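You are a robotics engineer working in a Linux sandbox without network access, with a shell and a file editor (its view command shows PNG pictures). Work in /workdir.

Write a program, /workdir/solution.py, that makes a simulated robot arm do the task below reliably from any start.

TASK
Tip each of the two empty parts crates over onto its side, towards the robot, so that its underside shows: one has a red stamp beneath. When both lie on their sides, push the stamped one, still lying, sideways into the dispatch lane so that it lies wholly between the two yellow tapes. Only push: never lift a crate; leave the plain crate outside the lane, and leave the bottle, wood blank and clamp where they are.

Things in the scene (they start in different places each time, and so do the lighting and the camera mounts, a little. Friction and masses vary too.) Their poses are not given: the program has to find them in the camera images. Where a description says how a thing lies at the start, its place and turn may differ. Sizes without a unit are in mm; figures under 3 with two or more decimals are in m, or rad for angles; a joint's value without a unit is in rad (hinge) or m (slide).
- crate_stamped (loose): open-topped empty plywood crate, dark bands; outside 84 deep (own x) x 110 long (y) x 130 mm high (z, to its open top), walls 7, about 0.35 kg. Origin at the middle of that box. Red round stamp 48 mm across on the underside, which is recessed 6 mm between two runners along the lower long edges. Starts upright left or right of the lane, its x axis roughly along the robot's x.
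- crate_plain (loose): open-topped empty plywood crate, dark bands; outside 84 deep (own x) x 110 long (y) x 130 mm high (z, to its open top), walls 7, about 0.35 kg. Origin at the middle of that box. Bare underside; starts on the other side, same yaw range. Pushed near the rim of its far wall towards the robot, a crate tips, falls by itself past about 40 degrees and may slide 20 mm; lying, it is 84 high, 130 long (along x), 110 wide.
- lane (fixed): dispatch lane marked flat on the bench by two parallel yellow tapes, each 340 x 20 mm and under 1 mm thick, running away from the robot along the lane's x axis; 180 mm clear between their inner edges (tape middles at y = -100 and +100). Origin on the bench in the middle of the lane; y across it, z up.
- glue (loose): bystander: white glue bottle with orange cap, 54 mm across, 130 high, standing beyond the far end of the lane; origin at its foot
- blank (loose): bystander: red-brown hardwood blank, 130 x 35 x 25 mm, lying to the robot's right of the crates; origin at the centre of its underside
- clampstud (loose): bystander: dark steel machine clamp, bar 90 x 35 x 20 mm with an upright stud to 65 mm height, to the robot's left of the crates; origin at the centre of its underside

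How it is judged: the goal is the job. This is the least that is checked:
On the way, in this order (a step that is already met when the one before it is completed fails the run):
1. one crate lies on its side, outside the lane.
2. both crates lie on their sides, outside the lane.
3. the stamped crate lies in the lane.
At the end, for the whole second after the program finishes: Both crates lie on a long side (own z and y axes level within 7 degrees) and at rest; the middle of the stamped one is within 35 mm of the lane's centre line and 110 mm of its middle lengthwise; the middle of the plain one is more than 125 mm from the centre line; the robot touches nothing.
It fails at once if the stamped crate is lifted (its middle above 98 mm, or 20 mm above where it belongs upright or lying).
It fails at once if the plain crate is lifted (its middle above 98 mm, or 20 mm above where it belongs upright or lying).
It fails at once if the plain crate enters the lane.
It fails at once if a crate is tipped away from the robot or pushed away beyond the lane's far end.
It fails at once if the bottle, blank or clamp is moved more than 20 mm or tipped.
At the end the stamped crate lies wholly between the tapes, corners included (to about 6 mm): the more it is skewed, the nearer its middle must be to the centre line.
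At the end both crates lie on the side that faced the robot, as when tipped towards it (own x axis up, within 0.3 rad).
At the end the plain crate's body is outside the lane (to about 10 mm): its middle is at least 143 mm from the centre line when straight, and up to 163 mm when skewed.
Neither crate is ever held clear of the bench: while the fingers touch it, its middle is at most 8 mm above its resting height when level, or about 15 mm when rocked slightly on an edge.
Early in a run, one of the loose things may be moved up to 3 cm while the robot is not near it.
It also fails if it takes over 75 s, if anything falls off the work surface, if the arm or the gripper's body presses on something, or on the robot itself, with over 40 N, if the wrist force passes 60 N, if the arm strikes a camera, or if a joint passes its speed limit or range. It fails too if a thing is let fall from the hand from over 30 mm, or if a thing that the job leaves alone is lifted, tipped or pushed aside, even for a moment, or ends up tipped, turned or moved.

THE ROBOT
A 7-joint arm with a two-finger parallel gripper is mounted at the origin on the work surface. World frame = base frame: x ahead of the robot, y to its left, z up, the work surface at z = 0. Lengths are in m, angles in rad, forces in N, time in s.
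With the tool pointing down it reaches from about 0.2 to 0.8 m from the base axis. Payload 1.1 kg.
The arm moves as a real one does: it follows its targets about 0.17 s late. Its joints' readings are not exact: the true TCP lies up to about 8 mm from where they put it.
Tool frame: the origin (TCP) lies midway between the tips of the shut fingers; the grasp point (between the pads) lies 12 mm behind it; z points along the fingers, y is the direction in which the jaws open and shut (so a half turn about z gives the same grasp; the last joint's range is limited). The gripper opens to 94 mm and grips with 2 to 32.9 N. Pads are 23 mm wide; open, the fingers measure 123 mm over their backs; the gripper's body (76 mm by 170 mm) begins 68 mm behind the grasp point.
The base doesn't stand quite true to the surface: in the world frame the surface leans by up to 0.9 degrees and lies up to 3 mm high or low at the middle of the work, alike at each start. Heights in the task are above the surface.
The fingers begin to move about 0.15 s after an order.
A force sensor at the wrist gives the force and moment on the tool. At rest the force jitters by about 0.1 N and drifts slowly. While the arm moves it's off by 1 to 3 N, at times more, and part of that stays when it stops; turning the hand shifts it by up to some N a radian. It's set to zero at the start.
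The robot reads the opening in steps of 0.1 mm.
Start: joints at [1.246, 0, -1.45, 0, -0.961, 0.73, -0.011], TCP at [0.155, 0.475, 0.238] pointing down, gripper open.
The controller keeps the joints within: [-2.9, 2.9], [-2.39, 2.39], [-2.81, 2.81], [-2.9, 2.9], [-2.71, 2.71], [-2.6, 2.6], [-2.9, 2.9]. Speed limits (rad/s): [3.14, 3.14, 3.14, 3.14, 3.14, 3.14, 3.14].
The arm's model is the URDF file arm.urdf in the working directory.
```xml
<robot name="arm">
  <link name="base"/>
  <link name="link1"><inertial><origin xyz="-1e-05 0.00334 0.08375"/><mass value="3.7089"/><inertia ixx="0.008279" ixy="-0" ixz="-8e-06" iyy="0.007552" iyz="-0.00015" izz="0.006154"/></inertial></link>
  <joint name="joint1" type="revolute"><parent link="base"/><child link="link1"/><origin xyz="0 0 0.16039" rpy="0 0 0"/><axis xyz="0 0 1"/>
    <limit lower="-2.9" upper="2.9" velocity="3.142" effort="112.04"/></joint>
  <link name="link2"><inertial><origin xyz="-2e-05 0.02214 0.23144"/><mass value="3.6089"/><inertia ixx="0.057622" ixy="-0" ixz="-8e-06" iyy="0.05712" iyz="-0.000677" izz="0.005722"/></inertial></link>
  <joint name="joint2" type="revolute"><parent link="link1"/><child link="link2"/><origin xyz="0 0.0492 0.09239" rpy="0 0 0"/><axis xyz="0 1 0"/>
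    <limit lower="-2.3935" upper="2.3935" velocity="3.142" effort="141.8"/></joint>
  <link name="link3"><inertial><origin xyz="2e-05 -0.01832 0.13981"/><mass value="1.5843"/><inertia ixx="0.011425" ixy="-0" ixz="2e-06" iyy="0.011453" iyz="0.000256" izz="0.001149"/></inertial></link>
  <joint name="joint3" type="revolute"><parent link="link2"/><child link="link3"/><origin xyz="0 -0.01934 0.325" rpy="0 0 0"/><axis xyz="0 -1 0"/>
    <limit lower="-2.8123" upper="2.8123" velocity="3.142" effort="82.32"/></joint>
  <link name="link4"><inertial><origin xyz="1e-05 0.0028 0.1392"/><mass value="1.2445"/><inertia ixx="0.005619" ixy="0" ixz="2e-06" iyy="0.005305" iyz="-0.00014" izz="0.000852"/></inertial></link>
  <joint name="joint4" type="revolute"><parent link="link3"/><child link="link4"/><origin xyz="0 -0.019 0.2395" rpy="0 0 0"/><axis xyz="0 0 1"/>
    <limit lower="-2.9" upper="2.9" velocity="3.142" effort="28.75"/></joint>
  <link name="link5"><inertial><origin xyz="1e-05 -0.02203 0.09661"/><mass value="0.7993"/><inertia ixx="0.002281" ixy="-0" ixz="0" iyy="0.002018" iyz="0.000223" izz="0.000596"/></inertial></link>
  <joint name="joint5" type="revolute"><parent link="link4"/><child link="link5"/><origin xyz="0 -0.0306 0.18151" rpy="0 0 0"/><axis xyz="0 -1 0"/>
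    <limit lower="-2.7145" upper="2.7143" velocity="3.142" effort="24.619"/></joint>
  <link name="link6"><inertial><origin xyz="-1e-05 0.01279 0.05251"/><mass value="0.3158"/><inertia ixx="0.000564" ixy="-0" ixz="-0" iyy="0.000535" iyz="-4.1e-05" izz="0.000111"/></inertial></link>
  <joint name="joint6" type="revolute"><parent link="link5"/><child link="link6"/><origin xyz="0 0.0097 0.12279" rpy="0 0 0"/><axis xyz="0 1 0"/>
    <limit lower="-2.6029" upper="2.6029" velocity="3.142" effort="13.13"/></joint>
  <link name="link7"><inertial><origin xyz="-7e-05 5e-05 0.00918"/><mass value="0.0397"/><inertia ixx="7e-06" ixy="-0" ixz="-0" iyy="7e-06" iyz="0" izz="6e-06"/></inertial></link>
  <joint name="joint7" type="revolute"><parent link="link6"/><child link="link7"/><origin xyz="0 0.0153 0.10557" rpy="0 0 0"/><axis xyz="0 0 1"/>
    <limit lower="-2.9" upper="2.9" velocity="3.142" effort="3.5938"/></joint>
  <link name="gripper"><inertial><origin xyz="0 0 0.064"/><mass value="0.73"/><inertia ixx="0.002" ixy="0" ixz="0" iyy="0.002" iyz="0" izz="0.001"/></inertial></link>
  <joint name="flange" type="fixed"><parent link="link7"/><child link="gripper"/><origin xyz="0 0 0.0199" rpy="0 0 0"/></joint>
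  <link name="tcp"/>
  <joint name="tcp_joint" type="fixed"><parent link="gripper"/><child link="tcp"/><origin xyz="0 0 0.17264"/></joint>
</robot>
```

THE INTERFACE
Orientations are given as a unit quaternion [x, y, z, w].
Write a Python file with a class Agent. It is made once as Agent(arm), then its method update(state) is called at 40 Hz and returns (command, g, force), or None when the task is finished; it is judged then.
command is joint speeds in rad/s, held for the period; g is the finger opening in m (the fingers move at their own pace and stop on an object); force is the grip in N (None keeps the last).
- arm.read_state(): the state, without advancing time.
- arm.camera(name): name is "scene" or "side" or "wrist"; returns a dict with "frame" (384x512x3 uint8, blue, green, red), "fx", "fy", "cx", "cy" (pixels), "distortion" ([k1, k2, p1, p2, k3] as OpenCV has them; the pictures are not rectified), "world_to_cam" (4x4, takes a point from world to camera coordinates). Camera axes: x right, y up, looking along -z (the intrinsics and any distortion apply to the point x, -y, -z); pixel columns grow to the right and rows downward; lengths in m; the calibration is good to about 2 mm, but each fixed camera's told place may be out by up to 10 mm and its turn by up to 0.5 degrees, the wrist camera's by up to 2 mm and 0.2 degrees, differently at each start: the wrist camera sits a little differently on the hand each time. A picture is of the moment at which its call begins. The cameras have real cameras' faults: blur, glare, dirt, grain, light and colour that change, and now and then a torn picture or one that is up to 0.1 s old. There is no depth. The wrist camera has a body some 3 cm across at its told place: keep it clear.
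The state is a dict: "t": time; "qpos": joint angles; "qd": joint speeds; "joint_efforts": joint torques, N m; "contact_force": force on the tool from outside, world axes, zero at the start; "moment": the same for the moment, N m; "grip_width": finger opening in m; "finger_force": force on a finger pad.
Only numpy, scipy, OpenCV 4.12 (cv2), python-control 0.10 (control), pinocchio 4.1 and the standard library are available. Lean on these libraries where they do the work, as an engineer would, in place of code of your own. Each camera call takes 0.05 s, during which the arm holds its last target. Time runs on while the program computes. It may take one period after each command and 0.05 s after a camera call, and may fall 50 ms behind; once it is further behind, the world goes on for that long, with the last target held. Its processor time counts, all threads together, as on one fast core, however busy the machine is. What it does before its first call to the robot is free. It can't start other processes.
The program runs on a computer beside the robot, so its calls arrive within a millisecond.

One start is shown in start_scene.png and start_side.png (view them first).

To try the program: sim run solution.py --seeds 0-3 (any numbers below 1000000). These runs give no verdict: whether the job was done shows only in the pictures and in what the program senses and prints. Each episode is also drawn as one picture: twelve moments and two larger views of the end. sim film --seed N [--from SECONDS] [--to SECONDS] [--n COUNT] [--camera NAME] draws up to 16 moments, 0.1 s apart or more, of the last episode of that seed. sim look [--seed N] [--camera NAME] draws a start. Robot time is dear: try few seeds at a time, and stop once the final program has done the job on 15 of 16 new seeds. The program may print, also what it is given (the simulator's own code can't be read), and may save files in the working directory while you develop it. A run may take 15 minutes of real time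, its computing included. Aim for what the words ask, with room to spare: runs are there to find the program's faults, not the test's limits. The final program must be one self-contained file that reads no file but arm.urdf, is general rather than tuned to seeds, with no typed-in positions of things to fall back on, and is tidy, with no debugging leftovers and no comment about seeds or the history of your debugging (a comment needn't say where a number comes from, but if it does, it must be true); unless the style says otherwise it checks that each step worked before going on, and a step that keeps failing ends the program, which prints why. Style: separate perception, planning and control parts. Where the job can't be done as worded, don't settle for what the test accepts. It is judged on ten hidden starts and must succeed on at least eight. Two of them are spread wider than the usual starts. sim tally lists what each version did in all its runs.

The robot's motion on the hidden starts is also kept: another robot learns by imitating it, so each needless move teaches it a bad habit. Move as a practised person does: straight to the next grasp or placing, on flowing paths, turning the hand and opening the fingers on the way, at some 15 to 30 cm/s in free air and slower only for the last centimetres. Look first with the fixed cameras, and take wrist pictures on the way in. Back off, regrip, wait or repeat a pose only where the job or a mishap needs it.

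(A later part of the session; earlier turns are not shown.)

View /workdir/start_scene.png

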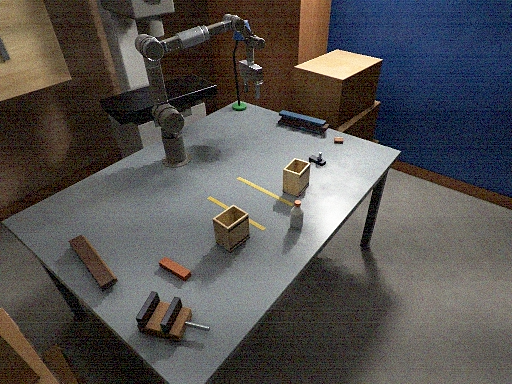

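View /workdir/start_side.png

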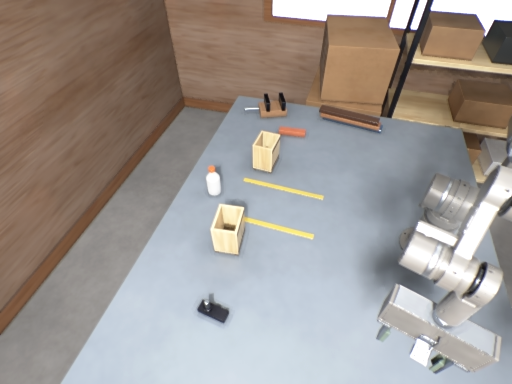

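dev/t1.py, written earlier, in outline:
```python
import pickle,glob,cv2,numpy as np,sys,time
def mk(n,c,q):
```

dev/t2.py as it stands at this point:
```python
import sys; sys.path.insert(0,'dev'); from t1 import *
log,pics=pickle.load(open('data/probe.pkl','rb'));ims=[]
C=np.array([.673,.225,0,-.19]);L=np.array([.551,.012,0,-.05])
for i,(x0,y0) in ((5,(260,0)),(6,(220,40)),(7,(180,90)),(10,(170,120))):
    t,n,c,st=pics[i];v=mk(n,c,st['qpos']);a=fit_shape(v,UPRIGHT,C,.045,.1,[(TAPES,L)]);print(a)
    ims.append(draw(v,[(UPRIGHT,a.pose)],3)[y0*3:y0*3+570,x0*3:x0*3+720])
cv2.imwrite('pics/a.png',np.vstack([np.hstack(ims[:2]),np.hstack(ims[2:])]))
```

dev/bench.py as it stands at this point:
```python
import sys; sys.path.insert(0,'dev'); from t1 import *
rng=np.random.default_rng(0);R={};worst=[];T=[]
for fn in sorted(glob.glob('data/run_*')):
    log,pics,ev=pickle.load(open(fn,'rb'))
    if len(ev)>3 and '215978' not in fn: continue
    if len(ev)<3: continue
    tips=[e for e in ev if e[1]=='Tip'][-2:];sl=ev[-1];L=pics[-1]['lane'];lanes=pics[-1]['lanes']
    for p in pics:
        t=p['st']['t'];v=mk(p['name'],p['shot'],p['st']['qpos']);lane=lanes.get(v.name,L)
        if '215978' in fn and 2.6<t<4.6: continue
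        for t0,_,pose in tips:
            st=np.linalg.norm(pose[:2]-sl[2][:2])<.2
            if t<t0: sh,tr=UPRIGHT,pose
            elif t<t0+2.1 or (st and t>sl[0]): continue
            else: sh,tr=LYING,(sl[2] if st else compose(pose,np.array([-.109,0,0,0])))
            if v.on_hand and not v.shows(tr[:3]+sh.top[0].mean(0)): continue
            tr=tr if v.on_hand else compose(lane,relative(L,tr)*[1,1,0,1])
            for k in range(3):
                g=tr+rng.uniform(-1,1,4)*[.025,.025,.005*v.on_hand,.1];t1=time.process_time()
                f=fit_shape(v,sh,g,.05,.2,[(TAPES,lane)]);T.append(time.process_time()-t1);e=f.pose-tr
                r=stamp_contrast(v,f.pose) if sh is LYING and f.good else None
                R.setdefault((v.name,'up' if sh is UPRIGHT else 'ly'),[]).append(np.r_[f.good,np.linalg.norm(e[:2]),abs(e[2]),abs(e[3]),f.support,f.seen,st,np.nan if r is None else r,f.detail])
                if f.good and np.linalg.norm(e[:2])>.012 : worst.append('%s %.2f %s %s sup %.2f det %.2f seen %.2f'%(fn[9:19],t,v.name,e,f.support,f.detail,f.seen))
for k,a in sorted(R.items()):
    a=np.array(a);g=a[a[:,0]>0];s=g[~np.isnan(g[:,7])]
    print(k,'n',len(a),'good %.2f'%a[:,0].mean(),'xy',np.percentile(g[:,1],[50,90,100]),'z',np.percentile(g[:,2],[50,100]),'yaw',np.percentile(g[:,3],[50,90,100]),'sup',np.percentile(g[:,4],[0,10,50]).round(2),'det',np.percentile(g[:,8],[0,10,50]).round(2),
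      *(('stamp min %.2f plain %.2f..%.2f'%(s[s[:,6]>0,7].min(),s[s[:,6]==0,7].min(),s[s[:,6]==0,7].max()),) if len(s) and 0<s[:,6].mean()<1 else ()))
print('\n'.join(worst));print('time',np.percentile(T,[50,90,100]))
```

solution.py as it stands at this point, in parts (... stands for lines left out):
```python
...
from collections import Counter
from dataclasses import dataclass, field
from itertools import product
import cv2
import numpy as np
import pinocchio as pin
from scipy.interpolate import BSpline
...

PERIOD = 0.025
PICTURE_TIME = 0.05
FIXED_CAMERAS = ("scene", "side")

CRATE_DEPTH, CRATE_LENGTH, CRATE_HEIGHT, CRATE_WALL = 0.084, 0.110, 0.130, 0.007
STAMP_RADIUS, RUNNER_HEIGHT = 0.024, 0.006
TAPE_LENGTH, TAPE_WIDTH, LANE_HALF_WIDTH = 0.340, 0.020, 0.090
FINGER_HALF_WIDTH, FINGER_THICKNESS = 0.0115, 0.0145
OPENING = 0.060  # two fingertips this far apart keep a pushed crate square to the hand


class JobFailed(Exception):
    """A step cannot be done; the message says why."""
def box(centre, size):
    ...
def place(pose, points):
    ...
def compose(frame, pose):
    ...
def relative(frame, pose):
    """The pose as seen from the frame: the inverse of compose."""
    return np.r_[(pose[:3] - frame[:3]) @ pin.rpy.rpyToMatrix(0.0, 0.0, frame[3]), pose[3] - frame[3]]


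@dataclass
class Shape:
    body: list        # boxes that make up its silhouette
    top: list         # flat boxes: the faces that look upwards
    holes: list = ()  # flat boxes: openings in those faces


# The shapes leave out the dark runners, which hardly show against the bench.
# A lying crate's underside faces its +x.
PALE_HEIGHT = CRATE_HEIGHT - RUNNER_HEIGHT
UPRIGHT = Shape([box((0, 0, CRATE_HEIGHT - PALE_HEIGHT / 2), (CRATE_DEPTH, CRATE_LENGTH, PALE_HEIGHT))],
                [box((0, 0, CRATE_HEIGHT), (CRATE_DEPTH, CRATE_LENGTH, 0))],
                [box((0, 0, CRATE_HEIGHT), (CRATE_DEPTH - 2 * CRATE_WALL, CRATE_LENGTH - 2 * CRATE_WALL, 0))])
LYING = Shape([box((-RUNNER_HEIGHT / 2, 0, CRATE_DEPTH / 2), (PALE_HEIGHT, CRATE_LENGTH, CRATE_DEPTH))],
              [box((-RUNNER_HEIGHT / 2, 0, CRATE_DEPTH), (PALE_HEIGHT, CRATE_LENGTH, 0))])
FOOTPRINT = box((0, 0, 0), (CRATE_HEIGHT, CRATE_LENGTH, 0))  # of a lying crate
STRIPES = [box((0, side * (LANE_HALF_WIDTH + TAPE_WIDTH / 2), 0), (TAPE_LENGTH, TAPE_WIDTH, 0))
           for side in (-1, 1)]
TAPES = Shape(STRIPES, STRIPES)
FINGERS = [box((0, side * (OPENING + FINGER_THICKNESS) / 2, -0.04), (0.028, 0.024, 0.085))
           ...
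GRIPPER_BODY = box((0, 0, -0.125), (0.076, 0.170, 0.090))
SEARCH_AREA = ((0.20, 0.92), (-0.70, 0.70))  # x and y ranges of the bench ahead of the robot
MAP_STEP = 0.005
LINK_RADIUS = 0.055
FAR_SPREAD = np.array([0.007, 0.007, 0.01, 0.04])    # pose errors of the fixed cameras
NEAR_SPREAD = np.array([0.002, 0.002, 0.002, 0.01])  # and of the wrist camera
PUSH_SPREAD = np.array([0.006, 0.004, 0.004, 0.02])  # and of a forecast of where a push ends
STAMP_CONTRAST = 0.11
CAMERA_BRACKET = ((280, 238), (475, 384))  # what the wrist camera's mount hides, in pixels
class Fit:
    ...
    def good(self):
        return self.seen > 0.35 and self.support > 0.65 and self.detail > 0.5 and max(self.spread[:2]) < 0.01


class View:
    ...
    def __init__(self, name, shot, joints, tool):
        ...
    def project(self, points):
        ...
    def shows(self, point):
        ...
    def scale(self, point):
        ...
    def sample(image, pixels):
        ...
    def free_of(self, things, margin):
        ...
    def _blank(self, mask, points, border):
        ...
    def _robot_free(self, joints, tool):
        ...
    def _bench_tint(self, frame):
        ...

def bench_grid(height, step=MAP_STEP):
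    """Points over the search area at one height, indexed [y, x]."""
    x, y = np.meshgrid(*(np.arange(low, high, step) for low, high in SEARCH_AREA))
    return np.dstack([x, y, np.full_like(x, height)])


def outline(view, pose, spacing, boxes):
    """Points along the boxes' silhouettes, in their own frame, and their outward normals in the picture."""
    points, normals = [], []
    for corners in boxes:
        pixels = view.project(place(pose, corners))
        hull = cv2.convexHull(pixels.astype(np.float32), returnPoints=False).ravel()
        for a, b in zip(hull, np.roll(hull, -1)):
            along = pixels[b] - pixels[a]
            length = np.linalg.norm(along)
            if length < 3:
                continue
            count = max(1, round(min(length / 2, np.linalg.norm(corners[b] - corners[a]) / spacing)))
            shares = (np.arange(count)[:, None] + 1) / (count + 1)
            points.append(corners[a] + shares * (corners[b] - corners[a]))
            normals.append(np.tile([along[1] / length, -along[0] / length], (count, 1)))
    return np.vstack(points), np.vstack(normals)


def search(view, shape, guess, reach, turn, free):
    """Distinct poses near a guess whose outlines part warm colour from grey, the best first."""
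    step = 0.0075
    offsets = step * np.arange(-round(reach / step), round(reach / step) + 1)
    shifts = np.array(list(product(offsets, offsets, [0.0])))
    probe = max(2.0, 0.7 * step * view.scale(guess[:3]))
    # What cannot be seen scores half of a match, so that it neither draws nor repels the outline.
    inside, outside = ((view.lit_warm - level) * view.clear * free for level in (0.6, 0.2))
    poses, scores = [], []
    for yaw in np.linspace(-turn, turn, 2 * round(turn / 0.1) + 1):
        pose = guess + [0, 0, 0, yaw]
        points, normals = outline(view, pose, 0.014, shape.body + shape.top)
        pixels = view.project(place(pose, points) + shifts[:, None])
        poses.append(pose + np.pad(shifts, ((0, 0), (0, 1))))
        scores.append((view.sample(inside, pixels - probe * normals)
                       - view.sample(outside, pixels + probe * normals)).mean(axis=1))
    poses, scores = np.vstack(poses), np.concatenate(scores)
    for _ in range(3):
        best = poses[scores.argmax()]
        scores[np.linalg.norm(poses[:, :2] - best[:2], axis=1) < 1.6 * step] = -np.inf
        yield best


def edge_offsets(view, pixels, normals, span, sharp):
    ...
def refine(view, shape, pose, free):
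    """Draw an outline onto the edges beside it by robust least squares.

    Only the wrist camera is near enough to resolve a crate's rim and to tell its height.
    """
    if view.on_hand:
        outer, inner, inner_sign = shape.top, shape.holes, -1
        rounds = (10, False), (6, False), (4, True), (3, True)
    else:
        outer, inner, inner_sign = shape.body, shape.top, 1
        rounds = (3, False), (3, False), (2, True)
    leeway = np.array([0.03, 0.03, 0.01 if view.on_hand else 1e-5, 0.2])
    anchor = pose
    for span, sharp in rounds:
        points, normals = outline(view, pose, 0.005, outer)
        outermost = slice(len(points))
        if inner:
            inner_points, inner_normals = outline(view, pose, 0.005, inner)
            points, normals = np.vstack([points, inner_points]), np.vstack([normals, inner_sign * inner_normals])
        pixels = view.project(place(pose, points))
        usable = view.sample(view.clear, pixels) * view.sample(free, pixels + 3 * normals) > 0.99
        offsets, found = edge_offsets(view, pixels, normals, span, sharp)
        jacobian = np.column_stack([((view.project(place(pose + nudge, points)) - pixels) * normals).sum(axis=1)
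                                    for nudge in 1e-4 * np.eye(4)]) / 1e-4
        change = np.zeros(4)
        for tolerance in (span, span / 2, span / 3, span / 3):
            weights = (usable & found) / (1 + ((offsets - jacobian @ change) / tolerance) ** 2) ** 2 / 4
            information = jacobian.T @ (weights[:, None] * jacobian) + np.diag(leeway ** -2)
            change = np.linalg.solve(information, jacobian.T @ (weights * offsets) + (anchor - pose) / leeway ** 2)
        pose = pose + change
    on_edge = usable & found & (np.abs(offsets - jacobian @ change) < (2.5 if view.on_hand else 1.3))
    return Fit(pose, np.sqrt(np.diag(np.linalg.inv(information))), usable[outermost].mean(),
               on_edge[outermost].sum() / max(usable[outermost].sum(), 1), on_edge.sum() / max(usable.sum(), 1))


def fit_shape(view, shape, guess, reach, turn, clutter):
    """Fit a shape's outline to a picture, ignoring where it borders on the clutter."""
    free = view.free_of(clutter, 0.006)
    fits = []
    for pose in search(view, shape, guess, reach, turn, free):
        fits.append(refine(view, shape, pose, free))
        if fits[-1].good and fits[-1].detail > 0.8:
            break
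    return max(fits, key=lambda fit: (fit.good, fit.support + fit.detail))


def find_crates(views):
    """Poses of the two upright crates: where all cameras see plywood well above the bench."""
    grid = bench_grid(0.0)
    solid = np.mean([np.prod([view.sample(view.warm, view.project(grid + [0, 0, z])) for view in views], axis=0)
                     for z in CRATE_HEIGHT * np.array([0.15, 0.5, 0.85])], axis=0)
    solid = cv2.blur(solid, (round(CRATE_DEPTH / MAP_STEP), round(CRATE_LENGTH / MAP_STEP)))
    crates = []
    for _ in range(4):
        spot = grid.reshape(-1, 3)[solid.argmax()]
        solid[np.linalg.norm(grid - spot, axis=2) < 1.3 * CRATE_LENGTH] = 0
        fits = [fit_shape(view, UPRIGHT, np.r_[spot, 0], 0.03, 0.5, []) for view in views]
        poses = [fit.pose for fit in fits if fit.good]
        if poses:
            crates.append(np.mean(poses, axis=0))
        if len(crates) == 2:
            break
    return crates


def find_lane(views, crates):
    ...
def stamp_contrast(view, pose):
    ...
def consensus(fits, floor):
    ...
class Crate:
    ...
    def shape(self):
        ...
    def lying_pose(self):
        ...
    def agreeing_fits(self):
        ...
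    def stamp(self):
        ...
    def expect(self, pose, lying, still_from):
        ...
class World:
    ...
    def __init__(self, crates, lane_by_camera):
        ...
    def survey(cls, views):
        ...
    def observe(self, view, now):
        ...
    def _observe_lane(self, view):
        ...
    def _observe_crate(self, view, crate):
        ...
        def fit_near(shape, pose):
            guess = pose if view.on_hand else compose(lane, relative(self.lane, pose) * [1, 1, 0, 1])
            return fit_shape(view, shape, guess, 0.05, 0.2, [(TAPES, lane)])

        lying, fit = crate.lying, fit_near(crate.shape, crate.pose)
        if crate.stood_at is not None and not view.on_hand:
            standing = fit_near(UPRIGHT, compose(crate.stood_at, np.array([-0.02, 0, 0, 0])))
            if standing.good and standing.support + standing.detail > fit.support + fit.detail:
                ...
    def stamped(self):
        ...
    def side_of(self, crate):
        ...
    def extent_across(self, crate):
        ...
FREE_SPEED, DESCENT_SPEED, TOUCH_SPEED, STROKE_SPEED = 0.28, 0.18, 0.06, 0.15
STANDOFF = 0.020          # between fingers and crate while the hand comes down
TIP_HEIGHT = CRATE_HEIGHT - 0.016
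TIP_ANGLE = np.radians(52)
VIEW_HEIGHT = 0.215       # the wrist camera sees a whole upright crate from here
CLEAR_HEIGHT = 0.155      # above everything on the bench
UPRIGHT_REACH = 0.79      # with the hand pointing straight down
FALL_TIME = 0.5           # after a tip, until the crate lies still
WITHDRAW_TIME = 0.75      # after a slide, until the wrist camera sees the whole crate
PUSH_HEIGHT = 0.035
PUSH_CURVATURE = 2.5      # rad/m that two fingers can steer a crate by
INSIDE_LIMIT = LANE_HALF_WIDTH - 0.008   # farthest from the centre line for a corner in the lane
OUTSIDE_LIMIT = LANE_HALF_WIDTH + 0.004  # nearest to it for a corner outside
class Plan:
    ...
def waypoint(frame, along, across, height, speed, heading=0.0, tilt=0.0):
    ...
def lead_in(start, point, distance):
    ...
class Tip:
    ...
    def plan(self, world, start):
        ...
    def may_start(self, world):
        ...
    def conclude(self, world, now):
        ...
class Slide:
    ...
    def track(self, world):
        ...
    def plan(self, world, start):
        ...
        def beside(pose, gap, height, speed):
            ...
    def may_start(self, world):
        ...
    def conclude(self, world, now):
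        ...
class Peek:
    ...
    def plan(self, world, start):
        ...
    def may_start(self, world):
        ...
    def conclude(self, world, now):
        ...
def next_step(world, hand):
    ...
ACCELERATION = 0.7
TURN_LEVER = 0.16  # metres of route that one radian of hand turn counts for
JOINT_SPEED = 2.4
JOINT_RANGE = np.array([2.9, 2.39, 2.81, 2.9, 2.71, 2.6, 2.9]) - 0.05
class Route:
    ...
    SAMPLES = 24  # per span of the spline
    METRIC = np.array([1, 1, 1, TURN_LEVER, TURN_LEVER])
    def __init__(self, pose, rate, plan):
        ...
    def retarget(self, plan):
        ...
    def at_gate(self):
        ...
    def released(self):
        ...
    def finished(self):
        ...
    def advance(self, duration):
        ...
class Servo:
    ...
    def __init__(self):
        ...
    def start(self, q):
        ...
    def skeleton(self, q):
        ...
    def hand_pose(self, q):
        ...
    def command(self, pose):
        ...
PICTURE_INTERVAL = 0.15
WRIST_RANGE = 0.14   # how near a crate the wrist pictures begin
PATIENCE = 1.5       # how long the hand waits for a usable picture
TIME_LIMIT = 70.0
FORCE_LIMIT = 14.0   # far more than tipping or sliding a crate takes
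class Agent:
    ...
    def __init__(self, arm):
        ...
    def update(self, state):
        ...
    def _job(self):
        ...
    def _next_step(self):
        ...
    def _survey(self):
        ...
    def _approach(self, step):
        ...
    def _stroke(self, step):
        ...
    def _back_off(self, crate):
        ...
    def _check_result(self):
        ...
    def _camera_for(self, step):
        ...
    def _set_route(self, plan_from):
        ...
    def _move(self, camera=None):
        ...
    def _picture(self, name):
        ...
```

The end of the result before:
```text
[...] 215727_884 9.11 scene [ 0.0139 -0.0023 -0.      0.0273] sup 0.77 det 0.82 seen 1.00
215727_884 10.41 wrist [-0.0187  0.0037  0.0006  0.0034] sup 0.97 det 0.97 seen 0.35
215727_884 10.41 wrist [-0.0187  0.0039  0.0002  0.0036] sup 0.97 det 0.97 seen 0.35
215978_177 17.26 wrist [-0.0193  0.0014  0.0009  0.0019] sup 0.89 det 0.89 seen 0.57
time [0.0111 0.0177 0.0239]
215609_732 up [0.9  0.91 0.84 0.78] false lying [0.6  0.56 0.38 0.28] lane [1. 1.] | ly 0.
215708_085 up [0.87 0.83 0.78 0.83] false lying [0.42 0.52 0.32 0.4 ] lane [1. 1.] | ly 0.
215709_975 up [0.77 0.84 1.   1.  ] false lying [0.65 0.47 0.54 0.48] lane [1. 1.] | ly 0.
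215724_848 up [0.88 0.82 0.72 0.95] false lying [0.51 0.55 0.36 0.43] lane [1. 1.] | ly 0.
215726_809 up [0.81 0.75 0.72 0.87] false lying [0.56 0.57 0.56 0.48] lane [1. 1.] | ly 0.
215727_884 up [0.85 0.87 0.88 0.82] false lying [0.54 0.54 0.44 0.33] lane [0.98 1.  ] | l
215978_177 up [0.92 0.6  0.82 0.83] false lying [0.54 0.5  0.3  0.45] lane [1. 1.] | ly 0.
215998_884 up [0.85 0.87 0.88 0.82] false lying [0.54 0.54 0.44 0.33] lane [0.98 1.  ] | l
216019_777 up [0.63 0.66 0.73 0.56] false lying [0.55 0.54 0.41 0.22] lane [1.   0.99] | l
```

```bash
cd /workdir; cat > dev/t3.py <<'E'
import sys; sys.path.insert(0,'dev'); from t1 import *
ims=[]
log,pics,ev=pickle.load(open(glob.glob('data/run_216019*')[0],'rb'))
vs=[mk(p['name'],p['shot'],p['st']['qpos']) for p in pics[:2]];w=World.survey(vs)
for v in vs:
    th=[]
    for c in w.crates:
        f=fit_shape(v,UPRIGHT,c.pose,.05,.2,[]);print(f)
        x,y=v.project(f.pose[:3]+[0,0,.06]).astype(int)
        ims.append(draw(v,[(UPRIGHT,f.pose)],6)[(y-35)*6:(y+35)*6,(x-40)*6:(x+40)*6])
row=[]
for r,t in(('215727',6.21),('215724',5.93)):
    log,pics,ev=pickle.load(open(glob.glob('data/run_%s*'%r)[0],'rb'));p=min(pics,key=lambda p:abs(p['st']['t']-t));v=mk('wrist',p['shot'],p['st']['qpos'])
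    free=v.free_of([(TAPES,p['lane'])],.006);print(refine(v,UPRIGHT,ev[1][2],free));f=fit_shape(v,UPRIGHT,ev[1][2]+[0,.01,0,0],.05,.2,[(TAPES,p['lane'])]);print(f)
    row+=[cv2.resize(draw(v,[(UPRIGHT,f.pose)]),(480,360)),cv2.resize(cv2.cvtColor((v.lit_warm*255).astype('u1'),cv2.COLOR_GRAY2BGR),(480,360))]
cv2.imwrite('pics/a.png',np.vstack([np.hstack(ims),np.hstack(row)]))
E
python3 dev/t3.py | sed 's/np.float64//g;s/array//g'
```

View /workdir/pics/a.png

```text
Fit(pose=([ 0.6106, -0.1349,  0.    ,  0.1184]), spread=([0.0023, 0.0027, 0.    , 0.0618]), seen=(1.0), support=(0.6), detail=(0.673469387755102))
Fit(pose=([ 0.6032,  0.3025,  0.    , -0.1318]), spread=([0.0026, 0.0041, 0.    , 0.0801]), seen=(1.0), support=(0.66), detail=(0.775))
Fit(pose=([ 0.6247, -0.1469,  0.    ,  0.1446]), spread=([0.0019, 0.0024, 0.    , 0.0417]), seen=(1.0), support=(0.7301587301587301), detail=(0.638095238095238))
Fit(pose=([ 0.6093,  0.2921,  0.    , -0.044 ]), spread=([0.0016, 0.0018, 0.    , 0.0399]), seen=(1.0), support=(0.5822784810126582), detail=(0.5642857142857143))
Fit(pose=([ 0.6494, -0.2592, -0.0032, -0.1374]), spread=([0.0004, 0.0007, 0.0013, 0.0097]), seen=(0.5769230769230769), support=(0.6222222222222222), detail=(0.75))
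Fit(pose=([ 0.6494, -0.2592, -0.0032, -0.1376]), spread=([0.0004, 0.0007, 0.0013, 0.0097]), seen=(0.5769230769230769), support=(0.6222222222222222), detail=(0.75))
Fit(pose=([ 0.6322, -0.2134, -0.0033, -0.1375]), spread=([0.0003, 0.0006, 0.0012, 0.0086]), seen=(0.5897435897435898), support=(0.6304347826086957), detail=(0.8023255813953488))
Fit(pose=([ 0.6322, -0.2134, -0.0033, -0.1376]), spread=([0.0003, 0.0006, 0.0012, 0.0087]), seen=(0.5897435897435898), support=(0.6304347826086957), detail=(0.8023255813953488))
```

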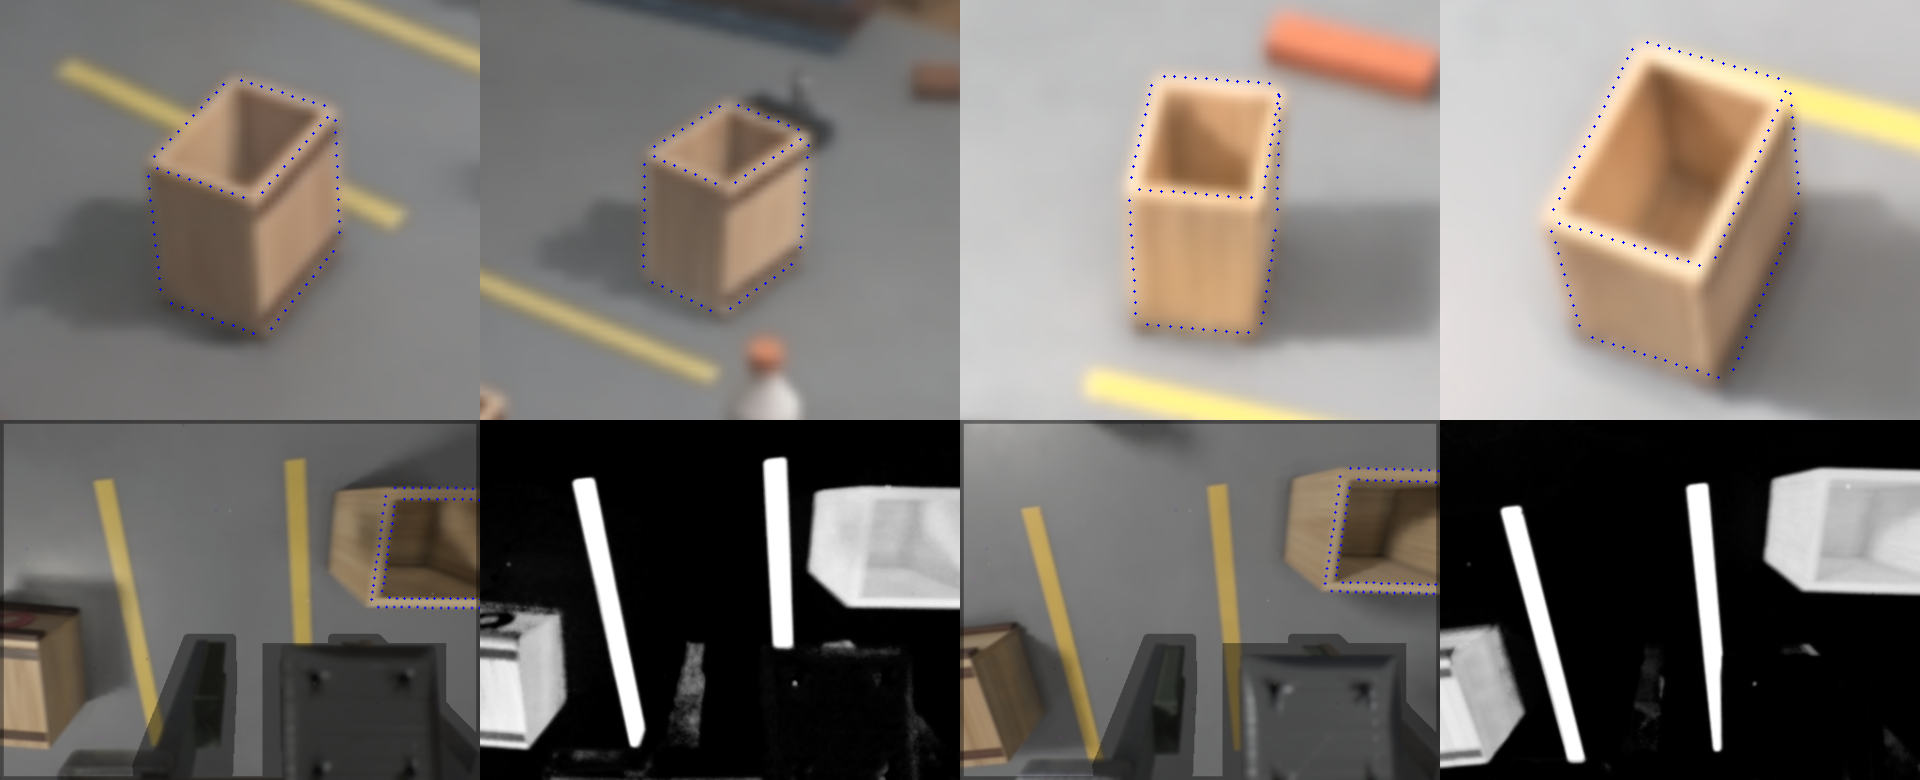

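```bash
cd /workdir; python3 - <<'E'
s=open('solution.py').read()
def rep(a,b):
    global s
    assert s.count(a)==1,a
    s=s.replace(a,b)
rep("return self.seen > 0.35 and self.support > 0.65 and self.detail > 0.5 and max(self.spread[:2]) < 0.01",
"return (self.seen > 0.35 and max(self.support, self.detail) > 0.65 and self.detail > 0.5\n                and max(self.spread[:2]) < 0.01)")
rep("(fit.good, fit.support + fit.detail)","(fit.good, fit.detail)")
rep("standing.support + standing.detail > fit.support + fit.detail","standing.detail > fit.detail")
rep("poses = [fit.pose for fit in fits if fit.good]","poses = [fit.pose for fit in fits if fit.seen > 0.5 and fit.detail > 0.55]")
rep("(PALE_HEIGHT, CRATE_LENGTH, 0))])","(PALE_HEIGHT, CRATE_LENGTH, 0))],\n              [box((end * BAND_OFFSET - RUNNER_HEIGHT / 2, 0, CRATE_DEPTH), (BAND_WIDTH, CRATE_LENGTH - 0.02, 0))\n               for end in (-1, 1)])")
rep("TAPE_LENGTH, TAPE_WIDTH, LANE","BAND_OFFSET, BAND_WIDTH = 0.048, 0.012  # the dark bands, from the middle of a long wall\nTAPE_LENGTH, TAPE_WIDTH, LANE")
rep("# flat boxes: openings in those faces","# flat boxes: openings and dark bands in those faces")
rep('''def outline(view, pose, spacing, boxes):
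    """Points along the boxes' silhouettes, in their own frame, and their outward normals in the picture."""
    points, normals = [], []
    for corners in boxes:
''','''def outline(view, pose, spacing, solids, holes=()):
    """Points along the boxes' silhouettes, in their own frame, and their normals in the picture.

    The normals point out of the solids and into the holes.
    """
    points, normals = [np.empty((0, 3))], [np.empty((0, 2))]
    for corners, sign in [(solid, 1) for solid in solids] + [(hole, -1) for hole in holes]:
''')
rep("np.tile([along[1] / length, -along[0] / length], (count, 1))","np.tile(sign * np.array([along[1], -along[0]]) / length, (count, 1))")
rep("outline(view, pose, 0.014, shape.body + shape.top)","outline(view, pose, 0.016, shape.body + shape.top, shape.holes if view.on_hand else ())")
rep("outer, inner, inner_sign = shape.top, shape.holes, -1","outer, inner = shape.top, ((), shape.holes)")
rep("outer, inner, inner_sign = shape.body, shape.top, 1","outer, inner = shape.body, (shape.top, ())")
rep('''        if inner:
            inner_points, inner_normals = outline(view, pose, 0.005, inner)
            points, normals = np.vstack([points, inner_points]), np.vstack([normals, inner_sign * inner_normals])
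''','''        points, normals = map(np.vstack, zip((points, normals), outline(view, pose, 0.005, *inner)))
''')
open('solution.py','w').write(s)
E
cat > dev/sweep.py <<'E'
import sys; sys.path.insert(0,'dev'); import t1; from t1 import *
src=open('solution.py').read();cases=[]
for fn in sorted(glob.glob('data/run_*')):
    log,pics,ev=pickle.load(open(fn,'rb'))
    if '215998' in fn: continue
    tips=[e for e in ev if e[1]=='Tip'][-2:];sl=ev[-1];L=pics[-1]['lane'];lanes=pics[-1]['lanes']
    for p in pics:
        t=p['st']['t']
        if p['name']=='wrist' or ('215978' in fn and 2.6<t<4.6): continue
        v=mk(p['name'],p['shot'],p['st']['qpos']);lane=lanes.get(v.name,L)
        for t0,_,pose in tips:
            g=lambda d:compose(lane,relative(L,compose(pose,np.array([-d,0,0,0])))*[1,1,0,1])
            if t<t0: cases.append((v,lane,(UPRIGHT,g(0)),(LYING,g(.107))))
            elif t>t0+2.1 and t<sl[0]: cases.append((v,lane,(LYING,g(.109)),(UPRIGHT,g(.02))))
for rounds in("(3, False), (3, False), (2, True)","(3, False), (3, False), (3, False)","(3, False), (3, False), (3, True)"):
  for w in('0.15','0.05'):
    for tol in('1.3','1.8'):
        ns={'__name__':'solution'};exec(src.replace("(3, False), (3, False), (2, True)",rounds).replace("else 0.15","else "+w).replace("else 1.3","else "+tol),ns);o=[]
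        for v,lane,a,b in cases:
            f,g=[ns['fit_shape'](v,*x,.05,.2,[(TAPES,lane)]) for x in(a,b)]
            if f.seen>.35:o.append([max(f.support,f.detail),max(g.support,g.detail)*(g.seen>.35),f.detail-g.detail*(g.seen>.35),np.linalg.norm(f.pose[:2]-a[1][:2]),abs(f.pose[3]-a[1][3])])
        o=np.array(o);print(rounds[-10:],w,tol,'pos',np.percentile(o[:,0],[0,5,50]).round(2),'neg',np.percentile(o[:,1],[50,95,100]).round(2),'gap',np.percentile(o[:,2],[0,5]).round(2),'err',np.percentile(o[:,3],[50,100]),np.percentile(o[:,4],[50,100]))
E
export OMP_NUM_THREADS=1; python3 dev/bench.py | grep -v ' scene '; python3 dev/sweep.py
```

```text
('scene', 'ly') n 93 good 0.97 xy [0.0074 0.0109 0.0141] z [0. 0.] yaw [0.0183 0.0471 0.1831] sup [0.6  0.71 0.79] det [0.58 0.75 0.84] stamp min 0.21 plain -0.06..0.03
('scene', 'up') n 63 good 1.00 xy [0.0059 0.0092 0.0141] z [0. 0.] yaw [0.017  0.0488 0.0979] sup [0.59 0.75 0.85] det [0.69 0.76 0.85]
('side', 'ly') n 33 good 0.91 xy [0.0041 0.0056 0.0085] z [0. 0.] yaw [0.0079 0.0256 0.0478] sup [0.76 0.81 0.91] det [0.69 0.7  0.8 ]
('side', 'up') n 42 good 1.00 xy [0.0031 0.0072 0.0075] z [0. 0.] yaw [0.0146 0.0281 0.0355] sup [0.7  0.72 0.83] det [0.64 0.69 0.78]
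('wrist', 'ly') n 96 good 0.92 xy [0.0006 0.0027 0.0191] z [0.001  0.0105] yaw [0.0008 0.0021 0.0028] sup [0.66 0.84 0.9 ] det [0.64 0.86 0.9 ] stamp min 0.31 plain -0.00..-0.00
('wrist', 'up') n 165 good 0.92 xy [0.0006 0.0015 0.0353] z [0.0005 0.0254] yaw [0.0012 0.0065 0.0183] sup [0.62 0.71 0.97] det [0.53 0.59 0.8 ]
215727_884 6.36 wrist [-0.002  -0.0148  0.0003  0.0004] sup 0.67 det 0.58 seen 0.74
215727_884 10.41 wrist [-0.0187  0.0038  0.0006  0.0022] sup 0.97 det 0.64 seen 0.35
215978_177 5.33 wrist [ 0.0034  0.0351 -0.0023 -0.0041] sup 0.70 det 0.70 seen 0.64
time [0.014  0.021  0.0282]
 (2, True) 0.15 1.3 pos [0.59 0.68 0.84] neg [0.47 0.68 0.82] gap [-0.09  0.07] err [0.0057 0.0131] [0.0157 0.193 ]
 (2, True) 0.15 1.8 pos [0.71 0.75 0.9 ] neg [0.53 0.78 0.9 ] gap [-0.03  0.04] err [0.0058 0.0394] [0.0152 0.1473]
 (2, True) 0.05 1.3 pos [0.71 0.8  0.89] neg [0.47 0.75 0.82] gap [0.06 0.1 ] err [0.0052 0.011 ] [0.0155 0.1244]
 (2, True) 0.05 1.8 pos [0.8  0.82 0.93] neg [0.54 0.84 0.86] gap [-0.02  0.08] err [0.0049 0.011 ] [0.0135 0.1244]
(3, False) 0.15 1.3 pos [0.66 0.68 0.82] neg [0.47 0.68 0.76] gap [0.05 0.06] err [0.0058 0.0143] [0.0169 0.117 ]
(3, False) 0.15 1.8 pos [0.66 0.76 0.85] neg [0.53 0.72 0.81] gap [0.02 0.04] err [0.0056 0.0118] [0.0166 0.1193]
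(3, False) 0.05 1.3 pos [0.68 0.74 0.86] neg [0.48 0.68 0.76] gap [0.02 0.1 ] err [0.0053 0.0122] [0.018  0.1378]
(3, False) 0.05 1.8 pos [0.78 0.8  0.89] neg [0.53 0.76 0.81] gap [-0.03  0.09] err [0.0051 0.0393] [0.0157 0.1483]
 (3, True) 0.15 1.3 pos [0.63 0.67 0.82] neg [0.46 0.68 0.76] gap [-0.09  0.06] err [0.0057 0.0137] [0.0154 0.1654]
 (3, True) 0.15 1.8 pos [0.7  0.73 0.87] neg [0.54 0.77 0.83] gap [-0.06  0.05] err [0.0057 0.0137] [0.0151 0.0663]
 (3, True) 0.05 1.3 pos [0.73 0.79 0.87] neg [0.48 0.71 0.8 ] gap [0.04 0.11] err [0.0053 0.0109] [0.0146 0.0829]
 (3, True) 0.05 1.8 pos [0.78 0.81 0.9 ] neg [0.56 0.78 0.82] gap [-0.01  0.08] err [0.0053 0.0109] [0.0125 0.0862]
```

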